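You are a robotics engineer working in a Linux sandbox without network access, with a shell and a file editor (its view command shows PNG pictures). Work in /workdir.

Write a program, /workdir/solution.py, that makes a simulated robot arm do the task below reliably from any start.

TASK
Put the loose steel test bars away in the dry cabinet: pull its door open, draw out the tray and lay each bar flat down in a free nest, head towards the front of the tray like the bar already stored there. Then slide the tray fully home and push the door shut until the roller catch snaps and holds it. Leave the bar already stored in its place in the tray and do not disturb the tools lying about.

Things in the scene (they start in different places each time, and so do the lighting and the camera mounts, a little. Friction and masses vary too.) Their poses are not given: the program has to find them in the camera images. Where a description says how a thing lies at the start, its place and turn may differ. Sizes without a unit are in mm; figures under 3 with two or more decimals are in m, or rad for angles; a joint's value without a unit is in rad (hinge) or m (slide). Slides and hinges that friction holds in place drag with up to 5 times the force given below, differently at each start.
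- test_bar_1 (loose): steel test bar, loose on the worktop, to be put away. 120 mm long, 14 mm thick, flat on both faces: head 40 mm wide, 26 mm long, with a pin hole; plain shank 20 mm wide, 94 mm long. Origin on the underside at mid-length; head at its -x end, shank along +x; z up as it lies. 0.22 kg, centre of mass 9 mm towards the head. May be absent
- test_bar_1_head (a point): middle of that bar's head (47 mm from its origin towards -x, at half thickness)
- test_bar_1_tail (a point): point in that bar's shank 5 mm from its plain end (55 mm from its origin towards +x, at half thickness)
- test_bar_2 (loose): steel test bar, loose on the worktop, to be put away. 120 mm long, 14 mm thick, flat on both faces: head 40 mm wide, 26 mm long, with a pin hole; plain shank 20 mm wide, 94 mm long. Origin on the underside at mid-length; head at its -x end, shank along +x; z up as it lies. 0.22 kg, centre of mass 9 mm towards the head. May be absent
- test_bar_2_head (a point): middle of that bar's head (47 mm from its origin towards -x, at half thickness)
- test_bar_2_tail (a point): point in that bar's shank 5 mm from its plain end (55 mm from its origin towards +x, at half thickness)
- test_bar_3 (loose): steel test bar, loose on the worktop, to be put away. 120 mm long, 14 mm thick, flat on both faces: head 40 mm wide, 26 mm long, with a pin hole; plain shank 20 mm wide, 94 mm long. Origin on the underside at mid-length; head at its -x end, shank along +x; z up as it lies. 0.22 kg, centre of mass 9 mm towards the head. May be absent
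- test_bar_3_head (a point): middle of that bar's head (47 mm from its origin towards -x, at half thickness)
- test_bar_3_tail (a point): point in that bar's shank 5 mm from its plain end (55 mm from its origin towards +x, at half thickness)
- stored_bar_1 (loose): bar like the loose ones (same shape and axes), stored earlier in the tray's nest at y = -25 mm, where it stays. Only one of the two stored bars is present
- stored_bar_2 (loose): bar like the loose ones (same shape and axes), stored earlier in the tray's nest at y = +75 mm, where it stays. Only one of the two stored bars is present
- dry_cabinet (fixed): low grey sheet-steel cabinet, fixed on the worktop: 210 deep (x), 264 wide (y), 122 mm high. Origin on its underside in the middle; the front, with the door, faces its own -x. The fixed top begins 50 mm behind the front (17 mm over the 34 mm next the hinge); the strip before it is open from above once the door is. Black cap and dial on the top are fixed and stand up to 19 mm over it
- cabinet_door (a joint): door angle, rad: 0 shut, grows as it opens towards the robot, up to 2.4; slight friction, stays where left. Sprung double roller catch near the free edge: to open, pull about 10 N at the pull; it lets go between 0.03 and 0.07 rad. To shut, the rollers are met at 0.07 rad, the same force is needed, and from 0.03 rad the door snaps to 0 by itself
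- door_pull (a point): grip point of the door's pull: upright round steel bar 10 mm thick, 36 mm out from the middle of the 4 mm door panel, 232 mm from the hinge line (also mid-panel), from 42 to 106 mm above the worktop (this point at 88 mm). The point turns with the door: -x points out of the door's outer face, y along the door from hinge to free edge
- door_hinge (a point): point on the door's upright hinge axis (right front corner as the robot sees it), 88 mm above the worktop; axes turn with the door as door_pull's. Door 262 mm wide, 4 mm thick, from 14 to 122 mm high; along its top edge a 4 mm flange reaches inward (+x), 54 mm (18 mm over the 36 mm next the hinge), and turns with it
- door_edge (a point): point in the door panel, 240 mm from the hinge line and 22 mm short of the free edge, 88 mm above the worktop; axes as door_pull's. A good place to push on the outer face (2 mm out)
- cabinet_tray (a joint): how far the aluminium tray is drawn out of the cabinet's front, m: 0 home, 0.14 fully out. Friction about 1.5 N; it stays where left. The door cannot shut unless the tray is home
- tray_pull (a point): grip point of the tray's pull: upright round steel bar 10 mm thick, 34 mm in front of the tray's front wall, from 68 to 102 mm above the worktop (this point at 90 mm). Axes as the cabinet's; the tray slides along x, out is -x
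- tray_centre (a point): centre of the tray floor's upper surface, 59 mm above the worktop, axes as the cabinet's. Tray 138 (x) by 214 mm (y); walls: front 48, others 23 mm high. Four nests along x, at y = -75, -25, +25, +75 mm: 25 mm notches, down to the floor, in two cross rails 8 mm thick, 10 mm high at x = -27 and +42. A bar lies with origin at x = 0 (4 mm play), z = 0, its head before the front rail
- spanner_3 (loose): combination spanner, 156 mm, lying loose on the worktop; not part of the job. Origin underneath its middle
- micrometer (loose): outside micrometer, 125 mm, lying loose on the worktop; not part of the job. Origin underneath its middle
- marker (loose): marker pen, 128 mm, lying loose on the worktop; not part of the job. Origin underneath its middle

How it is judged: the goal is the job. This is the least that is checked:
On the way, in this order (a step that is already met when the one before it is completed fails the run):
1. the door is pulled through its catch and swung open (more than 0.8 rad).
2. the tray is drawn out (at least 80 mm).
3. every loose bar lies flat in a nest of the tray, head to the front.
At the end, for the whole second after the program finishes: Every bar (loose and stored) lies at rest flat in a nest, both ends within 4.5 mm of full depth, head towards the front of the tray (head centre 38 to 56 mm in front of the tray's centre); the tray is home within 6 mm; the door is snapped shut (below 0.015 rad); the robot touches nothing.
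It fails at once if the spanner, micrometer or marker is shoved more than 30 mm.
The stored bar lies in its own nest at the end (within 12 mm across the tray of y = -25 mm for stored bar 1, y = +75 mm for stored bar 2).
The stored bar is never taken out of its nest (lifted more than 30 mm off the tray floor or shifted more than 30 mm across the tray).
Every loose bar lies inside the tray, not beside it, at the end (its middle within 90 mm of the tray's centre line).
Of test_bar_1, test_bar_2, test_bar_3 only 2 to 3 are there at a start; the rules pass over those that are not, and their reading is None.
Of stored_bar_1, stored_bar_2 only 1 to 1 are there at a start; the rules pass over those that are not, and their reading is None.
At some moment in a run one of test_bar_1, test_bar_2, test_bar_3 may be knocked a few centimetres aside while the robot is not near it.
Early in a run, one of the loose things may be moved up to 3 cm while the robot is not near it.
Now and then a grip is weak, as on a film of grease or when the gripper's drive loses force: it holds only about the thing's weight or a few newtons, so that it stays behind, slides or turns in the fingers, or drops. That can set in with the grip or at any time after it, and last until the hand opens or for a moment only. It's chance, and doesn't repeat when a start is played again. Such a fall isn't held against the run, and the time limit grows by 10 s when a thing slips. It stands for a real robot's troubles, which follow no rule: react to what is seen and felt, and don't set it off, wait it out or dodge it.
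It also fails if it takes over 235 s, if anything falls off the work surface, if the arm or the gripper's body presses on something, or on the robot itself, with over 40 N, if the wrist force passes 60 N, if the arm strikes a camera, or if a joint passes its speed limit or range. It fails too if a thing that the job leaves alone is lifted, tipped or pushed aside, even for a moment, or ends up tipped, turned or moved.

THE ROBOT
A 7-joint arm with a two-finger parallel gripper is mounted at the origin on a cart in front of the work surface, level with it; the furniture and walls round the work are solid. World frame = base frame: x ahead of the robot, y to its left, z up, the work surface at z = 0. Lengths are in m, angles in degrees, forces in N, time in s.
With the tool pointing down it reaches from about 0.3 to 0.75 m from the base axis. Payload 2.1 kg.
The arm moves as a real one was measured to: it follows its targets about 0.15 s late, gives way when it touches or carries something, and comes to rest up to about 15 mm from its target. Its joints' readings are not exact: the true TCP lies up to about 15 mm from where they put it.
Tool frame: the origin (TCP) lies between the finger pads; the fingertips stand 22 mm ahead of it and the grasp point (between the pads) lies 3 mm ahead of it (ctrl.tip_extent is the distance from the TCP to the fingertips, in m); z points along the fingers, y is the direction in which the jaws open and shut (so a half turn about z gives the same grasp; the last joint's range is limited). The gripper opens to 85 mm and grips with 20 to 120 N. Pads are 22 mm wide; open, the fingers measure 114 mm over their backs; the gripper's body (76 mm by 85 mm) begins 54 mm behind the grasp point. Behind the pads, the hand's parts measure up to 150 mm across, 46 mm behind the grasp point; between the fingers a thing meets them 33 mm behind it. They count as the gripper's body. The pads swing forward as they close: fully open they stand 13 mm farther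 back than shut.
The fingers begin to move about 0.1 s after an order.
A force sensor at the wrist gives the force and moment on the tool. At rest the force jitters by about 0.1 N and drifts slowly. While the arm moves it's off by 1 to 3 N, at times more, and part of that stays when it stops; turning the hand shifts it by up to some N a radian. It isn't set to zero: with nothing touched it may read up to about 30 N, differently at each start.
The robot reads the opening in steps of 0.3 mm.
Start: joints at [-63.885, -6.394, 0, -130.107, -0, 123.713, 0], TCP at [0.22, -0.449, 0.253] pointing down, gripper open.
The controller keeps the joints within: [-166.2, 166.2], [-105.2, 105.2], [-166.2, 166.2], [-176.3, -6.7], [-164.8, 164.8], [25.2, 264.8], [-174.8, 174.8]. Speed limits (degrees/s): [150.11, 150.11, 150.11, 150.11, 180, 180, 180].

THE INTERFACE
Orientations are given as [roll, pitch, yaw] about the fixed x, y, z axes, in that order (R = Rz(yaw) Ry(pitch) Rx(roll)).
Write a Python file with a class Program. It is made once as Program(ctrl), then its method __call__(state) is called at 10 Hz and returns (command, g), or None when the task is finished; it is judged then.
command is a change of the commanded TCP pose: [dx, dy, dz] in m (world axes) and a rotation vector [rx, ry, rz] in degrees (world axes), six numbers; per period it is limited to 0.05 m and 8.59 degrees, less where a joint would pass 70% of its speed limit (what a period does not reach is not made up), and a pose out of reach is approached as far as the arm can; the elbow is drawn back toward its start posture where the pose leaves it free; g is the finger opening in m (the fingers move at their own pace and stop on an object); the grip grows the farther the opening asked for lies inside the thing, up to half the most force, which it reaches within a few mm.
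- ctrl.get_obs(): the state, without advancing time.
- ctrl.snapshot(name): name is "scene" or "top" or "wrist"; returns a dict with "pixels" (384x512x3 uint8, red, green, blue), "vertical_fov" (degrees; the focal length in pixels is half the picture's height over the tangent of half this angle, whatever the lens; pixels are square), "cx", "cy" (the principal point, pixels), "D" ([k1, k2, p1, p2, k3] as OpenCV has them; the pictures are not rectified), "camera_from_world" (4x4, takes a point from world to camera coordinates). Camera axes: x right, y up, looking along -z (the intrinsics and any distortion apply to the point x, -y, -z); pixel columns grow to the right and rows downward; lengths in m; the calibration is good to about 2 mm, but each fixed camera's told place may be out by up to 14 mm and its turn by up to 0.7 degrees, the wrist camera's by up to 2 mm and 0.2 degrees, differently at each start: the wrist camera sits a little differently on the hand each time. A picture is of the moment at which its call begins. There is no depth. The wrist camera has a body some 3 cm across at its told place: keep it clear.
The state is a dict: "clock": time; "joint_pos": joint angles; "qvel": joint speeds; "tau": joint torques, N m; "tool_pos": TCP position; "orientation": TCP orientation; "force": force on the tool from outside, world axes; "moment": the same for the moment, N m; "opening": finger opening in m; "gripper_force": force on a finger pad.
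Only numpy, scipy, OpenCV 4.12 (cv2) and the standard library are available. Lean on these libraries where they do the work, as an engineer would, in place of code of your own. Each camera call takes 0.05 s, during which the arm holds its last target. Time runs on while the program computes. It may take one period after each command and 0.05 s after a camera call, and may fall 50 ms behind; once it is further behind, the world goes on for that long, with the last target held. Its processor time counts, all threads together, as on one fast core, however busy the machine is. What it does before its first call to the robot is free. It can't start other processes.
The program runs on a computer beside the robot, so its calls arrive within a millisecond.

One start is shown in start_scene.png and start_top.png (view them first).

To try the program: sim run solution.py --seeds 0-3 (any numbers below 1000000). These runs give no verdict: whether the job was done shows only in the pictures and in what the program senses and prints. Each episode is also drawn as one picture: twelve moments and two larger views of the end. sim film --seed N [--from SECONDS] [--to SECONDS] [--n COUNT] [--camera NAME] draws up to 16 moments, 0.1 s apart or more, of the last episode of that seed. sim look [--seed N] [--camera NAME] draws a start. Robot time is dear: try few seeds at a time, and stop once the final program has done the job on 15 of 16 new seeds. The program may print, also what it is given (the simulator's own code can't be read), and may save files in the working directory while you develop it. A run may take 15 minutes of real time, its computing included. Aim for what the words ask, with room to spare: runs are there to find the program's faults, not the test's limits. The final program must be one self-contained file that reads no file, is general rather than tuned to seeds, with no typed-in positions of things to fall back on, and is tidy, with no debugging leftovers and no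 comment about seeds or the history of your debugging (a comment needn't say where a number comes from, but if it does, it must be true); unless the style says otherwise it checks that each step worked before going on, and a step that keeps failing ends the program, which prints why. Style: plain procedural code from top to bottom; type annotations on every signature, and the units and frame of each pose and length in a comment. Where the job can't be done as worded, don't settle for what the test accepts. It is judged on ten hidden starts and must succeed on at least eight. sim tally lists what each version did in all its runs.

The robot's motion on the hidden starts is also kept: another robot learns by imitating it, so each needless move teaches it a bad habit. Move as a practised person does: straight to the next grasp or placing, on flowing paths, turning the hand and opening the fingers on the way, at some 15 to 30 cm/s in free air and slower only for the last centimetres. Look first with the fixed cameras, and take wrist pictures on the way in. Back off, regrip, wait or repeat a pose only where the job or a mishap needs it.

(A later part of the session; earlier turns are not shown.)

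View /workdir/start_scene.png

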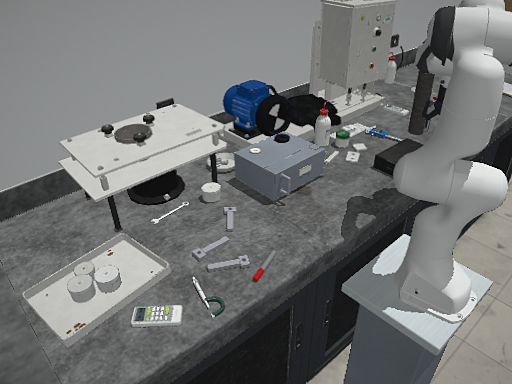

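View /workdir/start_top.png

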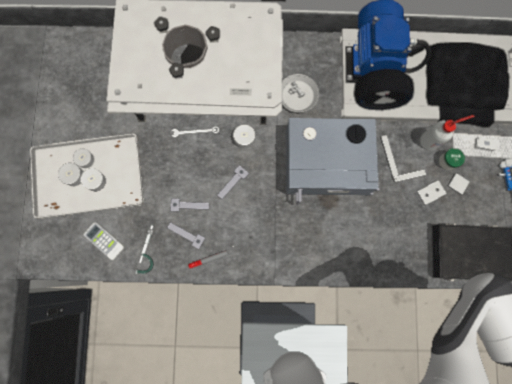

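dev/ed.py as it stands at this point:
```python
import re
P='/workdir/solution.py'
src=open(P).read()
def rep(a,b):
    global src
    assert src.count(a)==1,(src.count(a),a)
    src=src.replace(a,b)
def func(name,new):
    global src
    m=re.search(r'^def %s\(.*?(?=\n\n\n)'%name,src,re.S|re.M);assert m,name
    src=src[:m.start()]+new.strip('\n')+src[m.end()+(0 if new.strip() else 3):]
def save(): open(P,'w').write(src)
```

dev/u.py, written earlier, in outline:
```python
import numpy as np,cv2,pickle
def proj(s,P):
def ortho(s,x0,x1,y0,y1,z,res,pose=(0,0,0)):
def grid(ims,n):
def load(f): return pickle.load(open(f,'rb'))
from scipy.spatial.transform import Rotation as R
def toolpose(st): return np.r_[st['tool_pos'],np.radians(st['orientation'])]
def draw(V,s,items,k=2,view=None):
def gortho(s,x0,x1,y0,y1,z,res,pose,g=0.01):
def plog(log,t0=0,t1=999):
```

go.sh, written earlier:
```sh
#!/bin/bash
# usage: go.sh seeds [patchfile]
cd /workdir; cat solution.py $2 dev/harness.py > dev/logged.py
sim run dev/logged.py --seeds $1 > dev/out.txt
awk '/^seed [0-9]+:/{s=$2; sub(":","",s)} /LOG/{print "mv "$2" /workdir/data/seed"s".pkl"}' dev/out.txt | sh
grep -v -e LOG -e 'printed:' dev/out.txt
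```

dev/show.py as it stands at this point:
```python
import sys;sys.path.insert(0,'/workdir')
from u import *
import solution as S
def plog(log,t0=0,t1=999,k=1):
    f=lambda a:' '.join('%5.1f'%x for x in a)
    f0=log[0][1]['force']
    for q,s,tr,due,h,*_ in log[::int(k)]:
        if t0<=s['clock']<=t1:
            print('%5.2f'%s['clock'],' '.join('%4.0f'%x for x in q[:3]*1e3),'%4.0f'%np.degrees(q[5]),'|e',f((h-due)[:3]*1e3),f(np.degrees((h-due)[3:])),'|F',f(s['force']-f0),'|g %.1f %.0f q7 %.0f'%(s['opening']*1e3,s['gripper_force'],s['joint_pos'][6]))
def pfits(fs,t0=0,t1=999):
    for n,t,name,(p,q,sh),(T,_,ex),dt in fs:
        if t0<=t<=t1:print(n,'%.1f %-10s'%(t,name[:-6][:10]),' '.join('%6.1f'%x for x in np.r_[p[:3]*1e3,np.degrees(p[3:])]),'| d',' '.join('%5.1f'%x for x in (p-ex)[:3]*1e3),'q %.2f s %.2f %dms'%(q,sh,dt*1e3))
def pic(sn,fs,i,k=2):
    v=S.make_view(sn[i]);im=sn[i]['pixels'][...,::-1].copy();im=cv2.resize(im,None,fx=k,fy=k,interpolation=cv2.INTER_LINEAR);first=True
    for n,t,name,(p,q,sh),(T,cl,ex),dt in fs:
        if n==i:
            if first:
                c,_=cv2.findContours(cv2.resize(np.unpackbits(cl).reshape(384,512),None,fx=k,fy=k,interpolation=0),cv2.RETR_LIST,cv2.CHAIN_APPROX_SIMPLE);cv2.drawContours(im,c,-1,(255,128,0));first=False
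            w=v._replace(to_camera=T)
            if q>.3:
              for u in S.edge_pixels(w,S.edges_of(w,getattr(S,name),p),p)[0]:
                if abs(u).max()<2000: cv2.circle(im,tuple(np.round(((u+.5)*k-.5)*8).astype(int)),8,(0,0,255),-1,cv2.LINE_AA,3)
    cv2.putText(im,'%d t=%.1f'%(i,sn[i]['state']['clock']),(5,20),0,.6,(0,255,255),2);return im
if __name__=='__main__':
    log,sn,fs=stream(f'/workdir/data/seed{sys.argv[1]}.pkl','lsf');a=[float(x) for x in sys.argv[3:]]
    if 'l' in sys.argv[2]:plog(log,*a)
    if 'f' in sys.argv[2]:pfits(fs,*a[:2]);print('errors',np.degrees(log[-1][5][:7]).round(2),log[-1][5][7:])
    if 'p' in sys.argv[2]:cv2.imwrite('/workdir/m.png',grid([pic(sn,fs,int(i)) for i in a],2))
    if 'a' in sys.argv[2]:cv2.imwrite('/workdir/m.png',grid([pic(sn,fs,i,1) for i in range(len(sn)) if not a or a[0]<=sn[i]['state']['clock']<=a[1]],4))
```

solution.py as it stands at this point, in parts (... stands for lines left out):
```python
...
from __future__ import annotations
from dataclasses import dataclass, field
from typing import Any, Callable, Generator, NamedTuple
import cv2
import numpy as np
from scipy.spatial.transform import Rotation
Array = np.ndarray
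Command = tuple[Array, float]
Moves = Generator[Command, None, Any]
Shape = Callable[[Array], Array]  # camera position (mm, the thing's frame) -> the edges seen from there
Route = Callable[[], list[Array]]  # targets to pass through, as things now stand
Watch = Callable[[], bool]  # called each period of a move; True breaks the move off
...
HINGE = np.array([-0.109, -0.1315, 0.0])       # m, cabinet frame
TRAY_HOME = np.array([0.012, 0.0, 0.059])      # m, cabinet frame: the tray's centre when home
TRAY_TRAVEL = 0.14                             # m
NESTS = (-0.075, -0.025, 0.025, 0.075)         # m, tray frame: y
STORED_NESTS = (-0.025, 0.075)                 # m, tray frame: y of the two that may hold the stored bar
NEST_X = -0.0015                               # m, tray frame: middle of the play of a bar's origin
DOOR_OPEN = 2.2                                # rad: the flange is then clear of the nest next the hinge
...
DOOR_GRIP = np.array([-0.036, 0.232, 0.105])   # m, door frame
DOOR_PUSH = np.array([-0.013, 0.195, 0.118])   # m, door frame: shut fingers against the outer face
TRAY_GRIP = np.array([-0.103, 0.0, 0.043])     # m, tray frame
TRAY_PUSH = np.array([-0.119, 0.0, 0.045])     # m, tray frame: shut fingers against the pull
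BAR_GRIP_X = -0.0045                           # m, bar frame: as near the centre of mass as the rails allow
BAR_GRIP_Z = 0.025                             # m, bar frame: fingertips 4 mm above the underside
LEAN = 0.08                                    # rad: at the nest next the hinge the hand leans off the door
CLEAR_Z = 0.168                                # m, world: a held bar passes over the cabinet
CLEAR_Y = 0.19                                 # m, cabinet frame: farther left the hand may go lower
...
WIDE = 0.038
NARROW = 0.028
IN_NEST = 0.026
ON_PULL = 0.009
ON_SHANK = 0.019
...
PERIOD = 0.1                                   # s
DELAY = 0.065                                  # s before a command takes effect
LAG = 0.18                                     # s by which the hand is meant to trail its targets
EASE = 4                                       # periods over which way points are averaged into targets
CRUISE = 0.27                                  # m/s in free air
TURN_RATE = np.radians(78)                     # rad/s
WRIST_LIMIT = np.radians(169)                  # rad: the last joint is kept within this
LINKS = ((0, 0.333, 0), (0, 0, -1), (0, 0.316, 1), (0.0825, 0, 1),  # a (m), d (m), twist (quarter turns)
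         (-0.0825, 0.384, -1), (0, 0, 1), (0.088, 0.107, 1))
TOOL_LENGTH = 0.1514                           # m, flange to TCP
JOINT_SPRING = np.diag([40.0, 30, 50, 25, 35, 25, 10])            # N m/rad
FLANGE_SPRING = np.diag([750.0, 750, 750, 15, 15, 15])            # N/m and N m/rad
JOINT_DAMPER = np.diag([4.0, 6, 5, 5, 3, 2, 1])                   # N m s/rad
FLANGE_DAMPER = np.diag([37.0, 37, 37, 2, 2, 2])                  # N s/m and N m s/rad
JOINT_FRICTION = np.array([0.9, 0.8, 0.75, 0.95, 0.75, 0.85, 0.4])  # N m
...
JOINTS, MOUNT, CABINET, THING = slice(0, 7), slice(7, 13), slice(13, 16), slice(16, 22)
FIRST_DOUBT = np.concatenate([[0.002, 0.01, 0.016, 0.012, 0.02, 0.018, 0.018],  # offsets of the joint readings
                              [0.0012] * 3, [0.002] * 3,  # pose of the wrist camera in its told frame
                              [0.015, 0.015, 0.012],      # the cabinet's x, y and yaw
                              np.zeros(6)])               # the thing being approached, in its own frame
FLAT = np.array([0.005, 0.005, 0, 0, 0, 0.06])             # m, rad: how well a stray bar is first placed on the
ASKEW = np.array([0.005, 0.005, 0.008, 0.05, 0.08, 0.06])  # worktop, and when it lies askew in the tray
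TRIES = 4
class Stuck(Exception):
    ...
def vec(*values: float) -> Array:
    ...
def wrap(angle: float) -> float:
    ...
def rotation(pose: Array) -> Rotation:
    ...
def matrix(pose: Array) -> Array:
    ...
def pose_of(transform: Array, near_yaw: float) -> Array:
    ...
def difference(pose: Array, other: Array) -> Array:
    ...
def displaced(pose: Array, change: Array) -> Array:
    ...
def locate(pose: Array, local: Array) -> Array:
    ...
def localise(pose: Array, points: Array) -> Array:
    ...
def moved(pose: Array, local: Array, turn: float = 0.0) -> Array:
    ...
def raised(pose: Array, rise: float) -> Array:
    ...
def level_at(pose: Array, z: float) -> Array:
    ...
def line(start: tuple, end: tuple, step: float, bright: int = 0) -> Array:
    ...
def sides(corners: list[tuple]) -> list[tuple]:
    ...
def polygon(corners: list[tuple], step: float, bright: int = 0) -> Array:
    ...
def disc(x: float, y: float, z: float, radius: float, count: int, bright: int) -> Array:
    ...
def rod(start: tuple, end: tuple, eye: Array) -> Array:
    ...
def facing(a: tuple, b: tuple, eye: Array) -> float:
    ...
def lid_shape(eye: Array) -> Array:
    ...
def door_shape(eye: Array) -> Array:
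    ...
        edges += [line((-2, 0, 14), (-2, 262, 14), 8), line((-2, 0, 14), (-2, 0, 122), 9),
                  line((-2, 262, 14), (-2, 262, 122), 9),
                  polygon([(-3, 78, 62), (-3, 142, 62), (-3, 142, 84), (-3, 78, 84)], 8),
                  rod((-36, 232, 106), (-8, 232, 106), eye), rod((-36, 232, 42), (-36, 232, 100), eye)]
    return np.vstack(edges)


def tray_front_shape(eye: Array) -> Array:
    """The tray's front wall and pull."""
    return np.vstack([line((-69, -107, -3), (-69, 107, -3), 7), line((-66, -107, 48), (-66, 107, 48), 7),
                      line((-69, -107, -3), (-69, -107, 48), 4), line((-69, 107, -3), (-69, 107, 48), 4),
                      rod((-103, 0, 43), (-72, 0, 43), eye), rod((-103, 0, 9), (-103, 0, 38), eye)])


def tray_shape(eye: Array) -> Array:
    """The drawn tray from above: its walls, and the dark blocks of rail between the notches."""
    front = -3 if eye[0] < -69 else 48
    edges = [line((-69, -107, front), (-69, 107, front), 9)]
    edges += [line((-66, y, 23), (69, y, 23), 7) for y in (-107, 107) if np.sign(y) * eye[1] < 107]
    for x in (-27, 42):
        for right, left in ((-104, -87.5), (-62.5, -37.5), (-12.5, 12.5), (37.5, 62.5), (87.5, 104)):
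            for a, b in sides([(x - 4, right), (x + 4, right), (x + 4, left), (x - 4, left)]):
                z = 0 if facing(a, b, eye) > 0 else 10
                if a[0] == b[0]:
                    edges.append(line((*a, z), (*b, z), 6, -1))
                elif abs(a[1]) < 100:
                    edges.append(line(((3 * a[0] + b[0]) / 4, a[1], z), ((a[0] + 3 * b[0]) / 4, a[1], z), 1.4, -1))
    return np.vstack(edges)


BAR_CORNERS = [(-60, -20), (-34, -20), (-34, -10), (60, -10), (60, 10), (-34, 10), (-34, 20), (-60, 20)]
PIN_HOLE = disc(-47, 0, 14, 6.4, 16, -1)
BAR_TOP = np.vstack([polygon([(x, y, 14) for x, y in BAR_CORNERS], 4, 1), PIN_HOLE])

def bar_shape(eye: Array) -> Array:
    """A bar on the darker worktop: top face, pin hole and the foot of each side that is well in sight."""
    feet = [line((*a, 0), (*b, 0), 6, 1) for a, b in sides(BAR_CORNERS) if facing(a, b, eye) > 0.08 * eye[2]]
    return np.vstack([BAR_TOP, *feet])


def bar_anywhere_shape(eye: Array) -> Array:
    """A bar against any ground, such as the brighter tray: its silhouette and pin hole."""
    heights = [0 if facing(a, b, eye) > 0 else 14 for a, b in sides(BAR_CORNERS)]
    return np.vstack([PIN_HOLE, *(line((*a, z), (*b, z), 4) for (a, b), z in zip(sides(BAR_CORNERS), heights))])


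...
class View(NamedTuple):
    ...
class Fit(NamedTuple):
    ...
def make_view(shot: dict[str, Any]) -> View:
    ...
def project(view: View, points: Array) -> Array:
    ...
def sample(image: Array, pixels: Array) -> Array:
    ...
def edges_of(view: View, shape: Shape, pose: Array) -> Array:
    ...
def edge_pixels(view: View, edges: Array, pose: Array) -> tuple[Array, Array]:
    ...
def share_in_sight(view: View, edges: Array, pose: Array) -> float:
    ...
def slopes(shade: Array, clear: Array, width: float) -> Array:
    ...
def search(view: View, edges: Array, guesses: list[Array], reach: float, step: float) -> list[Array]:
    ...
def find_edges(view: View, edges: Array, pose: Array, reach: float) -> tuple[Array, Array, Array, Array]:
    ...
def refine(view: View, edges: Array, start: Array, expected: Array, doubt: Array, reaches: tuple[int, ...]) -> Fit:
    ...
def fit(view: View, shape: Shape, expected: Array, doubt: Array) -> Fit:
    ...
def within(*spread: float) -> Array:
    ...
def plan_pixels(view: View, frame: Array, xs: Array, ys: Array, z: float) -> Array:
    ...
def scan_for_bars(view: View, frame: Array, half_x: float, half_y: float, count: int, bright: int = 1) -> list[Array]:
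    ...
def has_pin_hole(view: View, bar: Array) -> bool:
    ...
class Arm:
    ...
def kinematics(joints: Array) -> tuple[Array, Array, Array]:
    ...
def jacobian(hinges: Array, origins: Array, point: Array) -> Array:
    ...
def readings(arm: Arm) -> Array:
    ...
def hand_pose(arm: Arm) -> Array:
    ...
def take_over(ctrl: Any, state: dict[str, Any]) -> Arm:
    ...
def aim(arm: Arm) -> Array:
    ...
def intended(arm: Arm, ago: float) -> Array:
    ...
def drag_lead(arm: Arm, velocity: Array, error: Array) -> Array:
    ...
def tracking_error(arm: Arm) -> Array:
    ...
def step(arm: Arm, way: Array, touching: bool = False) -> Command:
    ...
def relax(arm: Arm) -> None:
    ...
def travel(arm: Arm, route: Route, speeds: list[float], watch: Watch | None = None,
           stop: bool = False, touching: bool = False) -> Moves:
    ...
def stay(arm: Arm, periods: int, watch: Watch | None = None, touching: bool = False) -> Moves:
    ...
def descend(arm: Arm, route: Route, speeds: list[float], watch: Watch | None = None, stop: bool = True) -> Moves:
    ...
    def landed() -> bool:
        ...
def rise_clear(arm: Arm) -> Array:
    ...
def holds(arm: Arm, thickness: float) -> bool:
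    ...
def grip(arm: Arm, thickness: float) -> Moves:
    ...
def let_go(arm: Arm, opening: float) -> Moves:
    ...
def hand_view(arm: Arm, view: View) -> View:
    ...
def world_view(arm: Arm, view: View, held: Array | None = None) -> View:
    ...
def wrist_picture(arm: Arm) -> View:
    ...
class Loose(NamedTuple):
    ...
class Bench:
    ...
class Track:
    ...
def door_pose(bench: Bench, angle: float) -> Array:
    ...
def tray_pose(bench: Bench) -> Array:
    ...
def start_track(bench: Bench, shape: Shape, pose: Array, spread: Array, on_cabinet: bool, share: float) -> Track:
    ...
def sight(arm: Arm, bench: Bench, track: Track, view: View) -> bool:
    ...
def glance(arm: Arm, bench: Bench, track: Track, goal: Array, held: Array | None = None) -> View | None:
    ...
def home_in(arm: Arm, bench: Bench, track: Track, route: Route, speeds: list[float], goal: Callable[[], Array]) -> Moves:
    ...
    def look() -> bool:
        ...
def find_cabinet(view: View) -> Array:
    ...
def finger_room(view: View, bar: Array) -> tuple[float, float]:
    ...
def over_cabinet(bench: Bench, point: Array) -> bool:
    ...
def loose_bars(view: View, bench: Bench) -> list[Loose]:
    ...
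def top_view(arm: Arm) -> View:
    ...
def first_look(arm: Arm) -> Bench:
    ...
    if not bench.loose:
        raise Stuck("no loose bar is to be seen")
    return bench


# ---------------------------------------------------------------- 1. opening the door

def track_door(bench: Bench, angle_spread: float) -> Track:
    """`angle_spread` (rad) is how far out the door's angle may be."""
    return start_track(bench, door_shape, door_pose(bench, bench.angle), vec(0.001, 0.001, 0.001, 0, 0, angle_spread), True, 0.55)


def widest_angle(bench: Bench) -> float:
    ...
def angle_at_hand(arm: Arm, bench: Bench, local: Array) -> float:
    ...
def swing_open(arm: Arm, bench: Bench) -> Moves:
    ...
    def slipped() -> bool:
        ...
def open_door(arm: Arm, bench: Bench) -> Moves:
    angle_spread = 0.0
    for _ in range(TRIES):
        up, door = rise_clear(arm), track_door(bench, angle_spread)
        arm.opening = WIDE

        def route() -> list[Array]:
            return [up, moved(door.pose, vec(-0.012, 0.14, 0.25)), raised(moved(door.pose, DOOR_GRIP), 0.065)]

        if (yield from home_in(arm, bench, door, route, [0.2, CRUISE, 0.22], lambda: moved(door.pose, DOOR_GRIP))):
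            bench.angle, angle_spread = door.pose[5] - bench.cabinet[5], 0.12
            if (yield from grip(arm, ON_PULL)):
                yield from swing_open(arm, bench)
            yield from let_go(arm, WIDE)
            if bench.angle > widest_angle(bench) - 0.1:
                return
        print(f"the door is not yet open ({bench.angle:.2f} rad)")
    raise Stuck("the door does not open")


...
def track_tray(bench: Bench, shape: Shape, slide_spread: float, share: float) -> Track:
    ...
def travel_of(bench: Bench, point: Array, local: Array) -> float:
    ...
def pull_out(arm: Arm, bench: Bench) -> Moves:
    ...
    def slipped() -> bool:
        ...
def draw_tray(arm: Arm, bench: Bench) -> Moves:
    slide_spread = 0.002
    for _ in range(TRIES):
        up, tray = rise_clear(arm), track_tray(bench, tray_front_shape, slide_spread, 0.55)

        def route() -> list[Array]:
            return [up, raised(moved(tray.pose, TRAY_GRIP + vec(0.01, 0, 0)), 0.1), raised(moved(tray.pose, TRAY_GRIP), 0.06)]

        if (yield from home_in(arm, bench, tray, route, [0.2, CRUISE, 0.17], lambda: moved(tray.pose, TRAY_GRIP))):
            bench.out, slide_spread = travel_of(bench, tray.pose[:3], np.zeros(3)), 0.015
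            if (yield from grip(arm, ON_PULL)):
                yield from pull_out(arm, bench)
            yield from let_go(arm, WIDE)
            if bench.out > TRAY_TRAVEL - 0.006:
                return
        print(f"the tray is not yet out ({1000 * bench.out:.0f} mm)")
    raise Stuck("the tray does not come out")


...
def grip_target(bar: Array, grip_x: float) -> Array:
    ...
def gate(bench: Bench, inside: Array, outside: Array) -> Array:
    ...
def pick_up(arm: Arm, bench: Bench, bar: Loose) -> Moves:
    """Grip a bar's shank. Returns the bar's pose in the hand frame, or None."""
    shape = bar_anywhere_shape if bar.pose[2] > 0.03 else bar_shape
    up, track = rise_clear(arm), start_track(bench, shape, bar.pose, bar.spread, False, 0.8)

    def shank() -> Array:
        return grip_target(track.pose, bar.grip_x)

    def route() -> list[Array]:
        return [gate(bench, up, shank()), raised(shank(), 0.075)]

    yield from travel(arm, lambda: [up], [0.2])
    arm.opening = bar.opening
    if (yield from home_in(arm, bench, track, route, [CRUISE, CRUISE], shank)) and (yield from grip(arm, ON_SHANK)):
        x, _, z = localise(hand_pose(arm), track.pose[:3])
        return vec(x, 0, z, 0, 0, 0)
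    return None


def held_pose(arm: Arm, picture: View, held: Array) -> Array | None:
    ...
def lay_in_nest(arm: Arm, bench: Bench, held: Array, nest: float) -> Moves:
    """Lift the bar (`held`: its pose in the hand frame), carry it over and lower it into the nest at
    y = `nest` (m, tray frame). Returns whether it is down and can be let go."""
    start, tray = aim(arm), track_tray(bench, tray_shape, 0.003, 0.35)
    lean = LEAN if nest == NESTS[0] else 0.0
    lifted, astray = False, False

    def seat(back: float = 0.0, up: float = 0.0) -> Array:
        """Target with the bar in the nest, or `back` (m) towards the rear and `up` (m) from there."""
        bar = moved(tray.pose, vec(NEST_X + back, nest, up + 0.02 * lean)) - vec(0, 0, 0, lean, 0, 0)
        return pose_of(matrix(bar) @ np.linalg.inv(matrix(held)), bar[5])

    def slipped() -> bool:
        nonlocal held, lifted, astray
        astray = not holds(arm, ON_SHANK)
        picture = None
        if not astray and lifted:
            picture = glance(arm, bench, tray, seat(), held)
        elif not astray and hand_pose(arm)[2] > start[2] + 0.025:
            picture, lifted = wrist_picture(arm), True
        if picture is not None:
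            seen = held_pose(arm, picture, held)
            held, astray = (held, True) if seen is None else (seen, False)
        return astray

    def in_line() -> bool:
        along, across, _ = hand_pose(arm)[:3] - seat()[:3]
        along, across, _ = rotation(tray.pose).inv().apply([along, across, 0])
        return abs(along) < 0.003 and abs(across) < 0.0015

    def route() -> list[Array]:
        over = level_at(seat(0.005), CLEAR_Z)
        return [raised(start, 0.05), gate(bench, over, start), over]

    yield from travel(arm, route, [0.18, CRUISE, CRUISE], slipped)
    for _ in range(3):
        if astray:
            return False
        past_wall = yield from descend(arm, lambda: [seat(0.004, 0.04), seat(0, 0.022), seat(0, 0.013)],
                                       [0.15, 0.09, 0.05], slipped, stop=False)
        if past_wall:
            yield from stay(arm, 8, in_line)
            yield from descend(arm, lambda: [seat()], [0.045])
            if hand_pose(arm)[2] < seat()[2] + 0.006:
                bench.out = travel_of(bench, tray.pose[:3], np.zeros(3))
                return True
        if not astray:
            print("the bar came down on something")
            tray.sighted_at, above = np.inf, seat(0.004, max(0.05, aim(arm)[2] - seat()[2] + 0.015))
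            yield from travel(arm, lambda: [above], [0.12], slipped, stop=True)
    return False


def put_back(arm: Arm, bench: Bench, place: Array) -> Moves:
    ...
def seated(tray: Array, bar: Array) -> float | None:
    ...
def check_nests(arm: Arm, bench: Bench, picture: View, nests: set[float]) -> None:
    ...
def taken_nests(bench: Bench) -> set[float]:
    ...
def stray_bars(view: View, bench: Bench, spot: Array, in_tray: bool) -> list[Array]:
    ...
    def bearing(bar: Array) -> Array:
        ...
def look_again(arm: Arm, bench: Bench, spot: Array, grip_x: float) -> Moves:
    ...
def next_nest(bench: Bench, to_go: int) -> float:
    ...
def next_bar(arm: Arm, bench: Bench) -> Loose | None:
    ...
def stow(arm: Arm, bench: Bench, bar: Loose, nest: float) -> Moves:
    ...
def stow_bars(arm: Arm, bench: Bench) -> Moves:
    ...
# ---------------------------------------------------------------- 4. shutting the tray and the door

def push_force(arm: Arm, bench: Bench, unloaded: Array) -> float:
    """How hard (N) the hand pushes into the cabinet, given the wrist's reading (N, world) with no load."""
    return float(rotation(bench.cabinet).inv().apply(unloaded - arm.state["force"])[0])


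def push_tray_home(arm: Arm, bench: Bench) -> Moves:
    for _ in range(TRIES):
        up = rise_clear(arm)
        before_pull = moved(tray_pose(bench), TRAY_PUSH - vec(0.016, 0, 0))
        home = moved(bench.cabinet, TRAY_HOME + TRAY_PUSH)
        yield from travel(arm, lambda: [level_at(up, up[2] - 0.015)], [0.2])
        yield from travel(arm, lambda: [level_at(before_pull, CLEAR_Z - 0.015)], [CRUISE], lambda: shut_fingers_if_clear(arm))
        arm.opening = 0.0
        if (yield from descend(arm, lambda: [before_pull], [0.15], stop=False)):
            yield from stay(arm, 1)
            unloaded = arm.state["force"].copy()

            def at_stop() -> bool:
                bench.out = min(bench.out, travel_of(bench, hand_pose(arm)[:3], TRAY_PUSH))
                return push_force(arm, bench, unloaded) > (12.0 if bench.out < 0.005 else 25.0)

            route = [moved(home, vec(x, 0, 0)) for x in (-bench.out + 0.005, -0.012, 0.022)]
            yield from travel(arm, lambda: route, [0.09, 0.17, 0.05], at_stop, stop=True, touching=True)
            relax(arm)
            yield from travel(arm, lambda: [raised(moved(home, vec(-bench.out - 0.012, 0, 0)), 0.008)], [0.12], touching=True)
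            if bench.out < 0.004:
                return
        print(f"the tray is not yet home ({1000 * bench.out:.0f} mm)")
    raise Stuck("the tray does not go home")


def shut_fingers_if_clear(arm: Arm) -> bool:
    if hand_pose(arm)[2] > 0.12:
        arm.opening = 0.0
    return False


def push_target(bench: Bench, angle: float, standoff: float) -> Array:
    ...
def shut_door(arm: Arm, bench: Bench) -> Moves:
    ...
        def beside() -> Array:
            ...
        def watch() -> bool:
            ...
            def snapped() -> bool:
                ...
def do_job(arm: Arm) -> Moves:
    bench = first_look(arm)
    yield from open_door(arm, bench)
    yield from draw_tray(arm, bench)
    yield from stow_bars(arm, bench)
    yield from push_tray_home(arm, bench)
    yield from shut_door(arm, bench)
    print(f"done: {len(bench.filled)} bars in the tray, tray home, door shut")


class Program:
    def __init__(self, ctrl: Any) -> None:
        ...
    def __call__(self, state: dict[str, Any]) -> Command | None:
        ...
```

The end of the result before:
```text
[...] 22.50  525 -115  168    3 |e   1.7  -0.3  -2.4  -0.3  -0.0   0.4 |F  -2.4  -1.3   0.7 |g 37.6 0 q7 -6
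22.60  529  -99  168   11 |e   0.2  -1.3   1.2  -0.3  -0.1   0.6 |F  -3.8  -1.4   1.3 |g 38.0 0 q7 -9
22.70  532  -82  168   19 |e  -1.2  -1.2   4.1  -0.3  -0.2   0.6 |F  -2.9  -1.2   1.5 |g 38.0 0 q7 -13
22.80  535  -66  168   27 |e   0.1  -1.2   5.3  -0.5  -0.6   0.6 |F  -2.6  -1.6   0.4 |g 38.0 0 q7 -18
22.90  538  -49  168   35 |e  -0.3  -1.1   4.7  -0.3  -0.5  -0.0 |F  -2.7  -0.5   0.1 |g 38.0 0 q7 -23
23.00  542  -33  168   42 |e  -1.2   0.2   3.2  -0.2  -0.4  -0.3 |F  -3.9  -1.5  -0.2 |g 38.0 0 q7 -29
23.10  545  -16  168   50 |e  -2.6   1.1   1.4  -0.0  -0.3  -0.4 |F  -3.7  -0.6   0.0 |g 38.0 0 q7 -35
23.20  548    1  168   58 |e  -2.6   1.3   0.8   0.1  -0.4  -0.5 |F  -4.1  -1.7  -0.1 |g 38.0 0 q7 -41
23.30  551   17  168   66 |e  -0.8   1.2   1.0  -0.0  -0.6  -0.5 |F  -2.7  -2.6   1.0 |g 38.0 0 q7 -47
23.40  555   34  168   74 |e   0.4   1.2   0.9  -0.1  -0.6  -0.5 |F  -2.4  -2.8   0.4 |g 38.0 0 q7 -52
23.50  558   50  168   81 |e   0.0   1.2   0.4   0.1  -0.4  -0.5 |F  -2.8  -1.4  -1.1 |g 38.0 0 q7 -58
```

```bash
cd /workdir/dev && cat > e30.py <<'E'
from ed import *
func('shut_fingers_if_clear','')
func('push_tray_home','''
def push_in(arm: Arm, bench: Bench) -> Moves:
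    """From just before its pull, push the tray until its stop is felt, and come off the pull."""
    home, unloaded = moved(bench.cabinet, TRAY_HOME + TRAY_PUSH), arm.state["force"].copy()
    route = [moved(home, vec(x, 0, 0)) for x in (0.005 - bench.out, -0.008, 0.03)]

    def at_stop() -> bool:
        bench.out = min(bench.out, travel_of(bench, hand_pose(arm)[:3], TRAY_PUSH))
        return push_force(arm, bench, unloaded) > (11.0 if bench.out < 0.005 else 25.0)

    yield from travel(arm, lambda: route, [0.09, 0.17, 0.06], at_stop, stop=True, touching=True)
    relax(arm)
    yield from travel(arm, lambda: [moved(home, vec(-bench.out - 0.012, 0, 0.008))], [0.12], touching=True)


def push_tray_home(arm: Arm, bench: Bench) -> Moves:
    def shut_fingers() -> bool:
        if hand_pose(arm)[2] > 0.12:
            arm.opening = 0.0
        return False

    for _ in range(TRIES):
        before_pull = moved(tray_pose(bench), TRAY_PUSH - vec(0.016, 0, 0))
        route = [level_at(pose, CLEAR_Z - 0.015) for pose in (aim(arm), before_pull)]
        yield from travel(arm, lambda: route, [0.2, CRUISE], shut_fingers)
        if (yield from descend(arm, lambda: [before_pull], [0.15], shut_fingers, stop=False)):
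            yield from stay(arm, 1)
            yield from push_in(arm, bench)
            if bench.out < 0.004:
                return
        print(f"the tray is not yet home ({1000 * bench.out:.0f} mm)")
    raise Stuck("the tray does not go home")
''')
func('shut_door','''
def swing_shut(arm: Arm, bench: Bench, most_force: float) -> Moves:
    """From beside its outer face, push the door round and through the catch, with up to `most_force` (N).
    The arm gives way, so the last target lies well beyond the shut door."""
    angles = np.linspace(bench.angle, min(bench.angle, 0.11), 16)
    arc = [push_target(bench, angle, 0.0) for angle in angles] + [push_target(bench, 0.0, -0.06)]
    unloaded = arm.state["force"].copy()

    def snapped() -> bool:
        nonlocal unloaded
        bench.angle = max(0.0, min(bench.angle, angle_at_hand(arm, bench, DOOR_PUSH)))
        if bench.angle > 0.15:
            unloaded = arm.state["force"].copy()
        return bench.angle < 0.025 or push_force(arm, bench, unloaded) > most_force

    yield from travel(arm, lambda: arc, [0.13] + [0.24] * 15 + [0.07], snapped, stop=True, touching=True)
    relax(arm)


def shut_door(arm: Arm, bench: Bench) -> Moves:
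    for attempt in range(TRIES):
        up, door = rise_clear(arm), track_door(bench, 0.03, 0.4)

        def beside() -> Array:
            return push_target(bench, door.pose[5] - bench.cabinet[5], 0.035)

        def look() -> bool:
            glance(arm, bench, door, beside())
            return False

        yield from travel(arm, lambda: [up, level_at(beside(), CLEAR_Z + 0.005)], [0.2, CRUISE], look)
        if (yield from descend(arm, lambda: [beside()], [0.15], stop=False)):
            bench.angle = door.pose[5] - bench.cabinet[5]
            yield from swing_shut(arm, bench, 28.0 + 3 * attempt)
        off = push_target(bench, bench.angle, 0.018)
        yield from travel(arm, lambda: [off, raised(off, 0.09)], [0.12, 0.2], stop=True)
        door = track_door(bench, 0.04, 0.0)
        if sight(arm, bench, door, world_view(arm, wrist_picture(arm))):
            bench.angle = door.pose[5] - bench.cabinet[5]
        if bench.angle < 0.025:
            return
        print(f"the door is not yet shut ({bench.angle:.2f} rad)")
    raise Stuck("the door does not shut")
''')
func('track_door','''
def track_door(bench: Bench, angle_spread: float, share: float) -> Track:
    """`angle_spread` (rad) is how far out the door's angle may be."""
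    spread = vec(0.001, 0.001, 0.001, 0, 0, angle_spread)
    return start_track(bench, door_shape, door_pose(bench, bench.angle), spread, True, share)
''')
rep('track_door(bench, angle_spread)\n','track_door(bench, angle_spread, 0.55)\n')
save()
E
python3 e30.py && ./go.sh 1-3
```

```text
seed 1: ran (48.92 s, 0.17 s of it while the program computed)
  peaks (forces smoothed over 0.04 s; joint_speed as a share of its limit): {'wrist_N': 26.69, 'joint_speed': 0.59}
    47.6 done: 4 bars in the tray, tray home, door shut
seed 2: ran (38.36 s, 0.21 s of it while the program computed)
  peaks (forces smoothed over 0.04 s; joint_speed as a share of its limit): {'wrist_N': 27.06, 'joint_speed': 0.6}
    37.0 done: 3 bars in the tray, tray home, door shut
seed 3: ran (48.46 s, 0.16 s of it while the program computed)
  peaks (forces smoothed over 0.04 s; joint_speed as a share of its limit): {'wrist_N': 27.59, 'joint_speed': 0.59}
    47.1 done: 4 bars in the tray, tray home, door shut
seed 1 drawn, picture: /workdir/pics/film_25_1.png
seed 2 drawn, picture: /workdir/pics/film_25_2.png
seed 3 drawn, picture: /workdir/pics/film_25_3.png
3 run
```

View /workdir/pics/film_25_3.png

```bash
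cd /workdir/dev && cat > rep.py <<'E'
import sys;sys.path.insert(0,'/workdir')
from u import *
import solution as S
# per-run digest: force peaks, q7, fit qualities, final nest picture
ims=[]
for sd in sys.argv[1:]:
    log,sn,fs=stream(f'/workdir/data/seed{sd}.pkl','lsf')
    t=np.array([l[1]['clock'] for l in log]);F=np.array([l[1]['force'] for l in log]);F=F-F[0]
    from scipy.ndimage import median_filter
    d=np.linalg.norm(F-median_filter(F,(25,1)),axis=1)
    q=np.array([l[1]['joint_pos'] for l in log])
    ev=[];
    for i in np.where(d>5.5)[0]:
        if ev and t[i]-ev[-1][0]<.8: ev[-1]=[t[i],max(ev[-1][1],d[i]),ev[-1][2]]
        else: ev.append([t[i],d[i],log[i][4][:3]])
    print('seed',sd,'q7 %.0f..%.0f'%(q[:,6].min(),q[:,6].max()),'q4max %.0f q6 %.0f..%.0f'%(q[:,3].max(),q[:,5].min(),q[:,5].max()),'err',np.degrees(log[-1][5][:7]).round(1))
    print('  forces',' '.join('%.1fs:%.0fN(z%.0f)'%(a,b,p[2]*1e3) for a,b,p in ev))
    for nm in ('lid_shape','door_shape','tray_front_shape','bar_shape','tray_shape','bar_anywhere_shape'):
        print('  %-10s'%nm[:10],' '.join('%.0f'%(f[3][1]*100) for f in fs if f[2]==nm)[:200])
    rel=[f[0] for f in fs if f[2]=='tray_shape']
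    import show
    if rel[-1]<len(sn): im=show.pic(sn,fs,rel[-1],1);cv2.putText(im,'seed '+sd,(200,20),0,.6,(0,255,255),2);ims.append(im)
    ims.append(show.pic(sn,fs,len(sn)-1,1))
cv2.imwrite('/workdir/m.png',grid(ims,4 if len(ims)>2 else 2))
E
python3 rep.py 1 2 3
```

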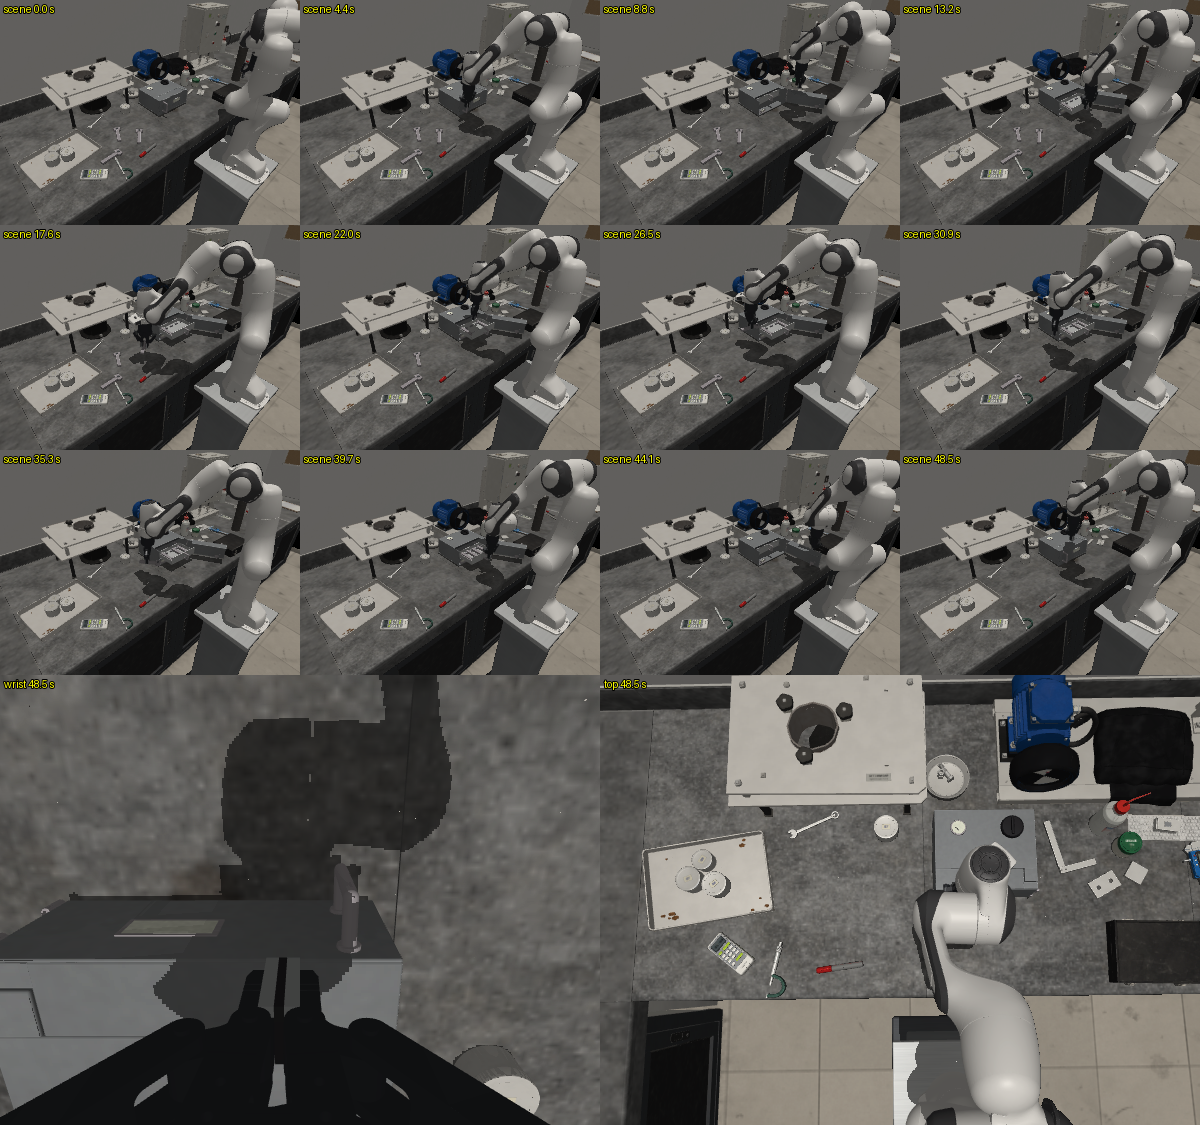

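```text
seed 1 q7 -172..111 q4max -110 q6 124..160 err [-0.   0.2  0.7 -0.1  1.6 -0.4  0.2]
  forces 5.1s:17N(z103) 6.2s:9N(z103) 13.1s:16N(z101) 41.5s:10N(z105) 46.8s:27N(z118)
  lid_shape  74
  door_shape 64 61 62 67 69 64
  tray_front 53 55
  bar_shape  54 76 74 65 59 70 65 70 74
  tray_shape 79 67 61 51 82 69 71 55 64 61 48 50
  bar_anywhe 66 74 77 77 66 17 67 77 83 82 67 77 80 76 75 66
seed 2 q7 -165..49 q4max -107 q6 124..153 err [-0.   0.3  0.9  0.1  1.2 -0.6  0.4]
  forces 6.1s:13N(z104) 11.1s:14N(z101) 30.9s:6N(z105) 36.2s:33N(z118)
  lid_shape  85
  door_shape 69 65 61 54 41 67
  tray_front 46 50
  bar_shape  70 79 80 81 70
  tray_shape 53 69 62 56 47 58 64 49
  bar_anywhe 79 81 77 77 63 25 52 75 80 71 81 62
seed 3 q7 -172..4 q4max -100 q6 124..153 err [-0.   0.3  0.6 -0.1  1.4 -0.5  0.3]
  forces 4.8s:16N(z103) 7.1s:6N(z103) 10.9s:8N(z101) 12.8s:9N(z101) 41.0s:10N(z105) 46.3s:22N(z118)
  lid_shape  83
  door_shape 69 66 67 65 76 71
  tray_front 61 64
  bar_shape  63 62 74 62 69 71 78 80 80
  tray_shape 79 72 72 56 52 72 65 68 61 64 67 62 67
  bar_anywhe 76 76 77 77 73 68 20 79 69 69 73 65 84 76 77 77 78
```

View /workdir/m.png

```bash
cd /workdir/dev && python3 show.py 2 l 35.2 37; python3 show.py 1 l 46 47.2; python3 show.py 2 l 5.8 6.4; python3 show.py 1 l 12.4 13.5
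```

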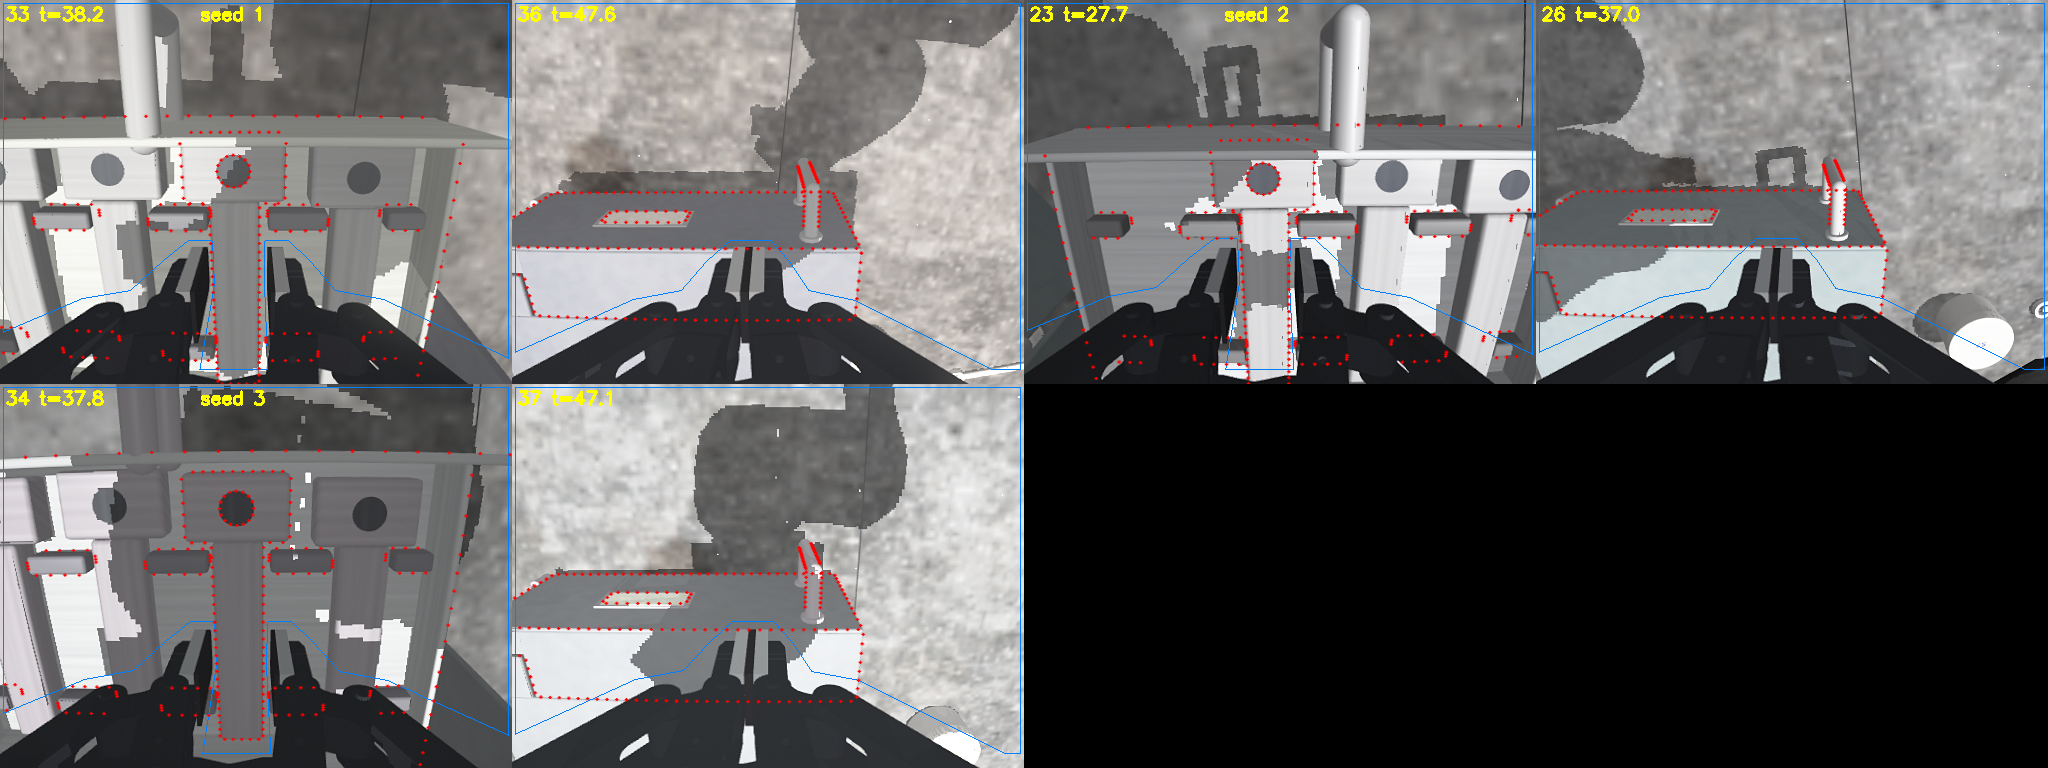

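```text
35.21  532   -2  118   -4 |e  -3.8   0.1   2.3   0.3   0.0   0.7 |F  -0.2  -0.7   0.0 |g -0.0 0 q7 -3
35.31  539   -3  118   -4 |e  -2.8   2.2   1.0   0.4   0.1   0.8 |F  -0.3  -0.4   0.8 |g -0.0 0 q7 2
35.41  546   -4  118   -5 |e  -1.7   2.6  -0.0   0.4   0.1   0.8 |F  -1.3   2.1   1.7 |g -0.0 0 q7 4
35.51  553   -4  118   -5 |e  -5.4   2.6  -0.2   0.3   0.9   0.7 |F  -8.3   1.6   1.3 |g -0.0 4 q7 6
35.61  560   -5  118   -5 |e -12.2   3.3  -0.0   0.1   1.8   0.4 |F -11.2   2.4   2.7 |g -0.0 6 q7 6
35.71  567   -6  118   -6 |e -18.9   4.0   0.2  -0.1   2.5   0.4 |F -15.9   3.5   5.3 |g -0.0 8 q7 7
35.81  574   -7  118   -6 |e -25.6   4.7   0.4  -0.2   3.3   0.4 |F -18.9   3.7   6.0 |g -0.0 10 q7 7
35.91  581   -7  118   -7 |e -28.7   5.2   0.6  -0.3   3.6   0.4 |F -12.5   3.7  -0.8 |g -0.0 6 q7 8
36.01  539   -1  119   -6 |e -26.6   4.9   1.0  -0.3   3.7   0.3 |F -27.6   3.4  20.4 |g -0.0 16 q7 8
36.11  534   -0  121   -6 |e -33.8   5.5   1.4  -0.6   4.8   0.3 |F -21.7   5.3   6.6 |g -0.0 12 q7 8
36.21  529    0  128   -7 |e -31.8   4.9   1.1  -0.5   4.0   0.5 |F  -6.6   2.9   2.1 |g -0.0 4 q7 8
36.31  525    1  139   -7 |e   2.6  -0.4  -0.4  -0.2   0.1   0.1 |F  -2.6   3.8   0.8 |g -0.0 2 q7 8
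36.41  523    1  156   -8 |e   6.8  -1.2  -2.8  -0.0  -0.9   0.3 |F  -0.0   0.1  -1.5 |g -0.0 0 q7 8
36.51  523    1  176   -8 |e   8.5  -2.5  -5.8   0.2  -1.2   0.2 |F  -0.5   0.0  -1.2 |g 0.0 0 q7 8
36.61  523    1  192   -8 |e  10.0  -2.6  -6.4   0.3  -1.2   0.1 |F  -0.3   0.1  -1.2 |g 0.0 0 q7 8
36.71  523    1  202   -8 |e   9.3  -1.8  -5.5   0.2  -1.3  -0.0 |F   0.0   0.4  -0.7 |g 0.0 0 q7 8
36.81  523    1  208   -8 |e   7.0  -0.9  -4.1  -0.0  -1.3  -0.2 |F   0.3   1.1   0.1 |g 0.0 0 q7 8
36.91  523    1  208   -8 |e   5.2  -0.5  -0.6  -0.2  -1.3  -0.3 |F  -0.2   0.0   0.6 |g 0.0 0 q7 8
46.07  546   49  118    8 |e  -6.3   2.2   0.2   0.7   1.0   0.6 |F  -6.8   1.1   1.3 |g -0.0 4 q7 -2
46.17  553   49  118    7 |e -13.1   1.5   0.4   0.6   1.9   0.4 |F -10.8   0.8   2.4 |g -0.0 5 q7 -2
46.27  560   50  118    7 |e -19.8   0.7   0.6   0.5   2.6   0.4 |F -15.5   0.7   6.1 |g -0.0 8 q7 -1
46.37  567   51  118    6 |e -26.5  -0.0   0.8   0.4   3.5   0.4 |F -19.0   0.5   6.4 |g -0.0 10 q7 -1
46.47  574   52  118    6 |e -30.4  -0.3   1.0   0.3   3.9   0.4 |F -15.6   1.8   2.4 |g -0.0 7 q7 -0
46.57  530   50  119    7 |e -27.7  -0.0   1.2   0.4   3.8   0.3 |F -22.6   1.5  16.8 |g -0.0 10 q7 0
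46.67  526   49  120    6 |e -34.6  -0.8   1.6   0.3   5.0   0.3 |F -22.6   0.6  12.1 |g -0.0 13 q7 1
46.77  521   48  127    6 |e -32.4  -1.1   1.3   0.2   4.2   0.5 |F  -5.8   1.2   2.4 |g -0.0 4 q7 1
46.87  516   47  138    5 |e   2.8   0.4  -0.2  -0.1   0.1   0.0 |F  -1.5   3.9   1.0 |g -0.0 1 q7 1
46.97  514   47  155    5 |e   7.0   0.2  -2.4  -0.1  -0.9   0.3 |F  -0.3   1.8  -0.0 |g 0.0 0 q7 1
47.07  514   47  175    5 |e   8.4  -0.6  -5.8   0.1  -1.1   0.1 |F   0.5   2.0  -1.3 |g 0.0 0 q7 1
47.17  514   47  191    5 |e   9.6  -0.4  -6.7   0.3  -1.1  -0.0 |F   0.2   1.2  -2.0 |g 0.0 0 q7 1
 5.80  301 -132  105   65 |e   0.4   1.5  -1.3   0.5   0.0  -0.3 |F   1.2   1.8  -3.8 |g 8.5 63 q7 -61
 5.90  296 -154  105   70 |e   0.2   1.0  -1.3   0.4   0.1  -0.4 |F   2.3  -0.5  -4.4 |g 8.5 63 q7 -69
 6.00  292 -177  105   76 |e   0.3   0.9  -1.3   0.3   0.0  -0.4 |F   1.0   0.4  -4.7 |g 8.5 63 q7 -77
 6.10  292 -200  105   82 |e   0.3   2.1  -1.3   0.2  -0.1  -0.5 |F   6.4  -0.9 -12.0 |g 8.5 62 q7 -85
 6.20  293 -223  105   87 |e   0.5   3.8  -1.3   0.2  -0.2  -0.6 |F  -0.1   2.1  -2.1 |g 8.5 63 q7 -93
 6.30  296 -245  105   93 |e  -0.0   4.8  -1.3   0.1  -0.3  -0.8 |F  -0.3   1.0  -1.4 |g 8.5 63 q7 -102
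 6.40  302 -267  105   98 |e  -0.8   5.0  -1.3  -0.0  -0.3  -0.8 |F  -2.4   0.2  -1.8 |g 8.5 64 q7 -110
12.42  421  -24  102    5 |e   8.2   0.6  -1.2  -0.5  -0.4  -0.3 |F   4.4   2.2  -1.1 |g 8.1 62 q7 -7
12.52  418  -24  102    5 |e   7.3   0.4  -1.2  -0.5  -0.4  -0.3 |F   4.1   2.5  -0.9 |g 8.1 62 q7 -7
12.62  416  -24  102    5 |e   6.5   0.3  -1.2  -0.6  -0.3  -0.4 |F   4.9   1.8  -2.0 |g 8.1 62 q7 -7
12.72  416  -24  102    5 |e   6.6   0.3  -1.1  -0.6  -0.4  -0.4 |F  11.1   2.2 -15.5 |g 8.1 60 q7 -7
12.82  416  -24  102    5 |e   9.6   0.6  -1.3  -0.6  -0.7  -0.4 |F   9.9   2.4  -4.7 |g 8.1 61 q7 -7
12.92  416  -24  102    5 |e  11.3   0.7  -1.3  -0.6  -0.7  -0.4 |F   9.6   2.3  -5.0 |g 8.1 61 q7 -7
13.02  427  -24  101    4 |e  11.7   0.7  -1.3  -0.6  -0.7  -0.4 |F   9.8   2.2  -5.1 |g 8.1 61 q7 -7
13.12  427  -24  101    4 |e  11.7   0.7  -1.3  -0.6  -0.7  -0.4 |F   9.8   2.3  -5.1 |g 8.1 61 q7 -7
13.22  427  -24  101    4 |e   8.9   0.6  -1.6  -0.5  -0.5  -0.4 |F   1.0   1.5   0.4 |g 21.4 0 q7 -7
13.32  427  -24  106    4 |e  -0.6   0.0  -0.7   0.0   0.1  -0.0 |F   0.8   1.7   0.4 |g 36.3 0 q7 -7
13.47  427  -24  116    4 |e  -0.6   0.0  -0.7   0.0   0.1  -0.0 |F   0.7   1.7   0.2 |g 38.0 0 q7 -7
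```

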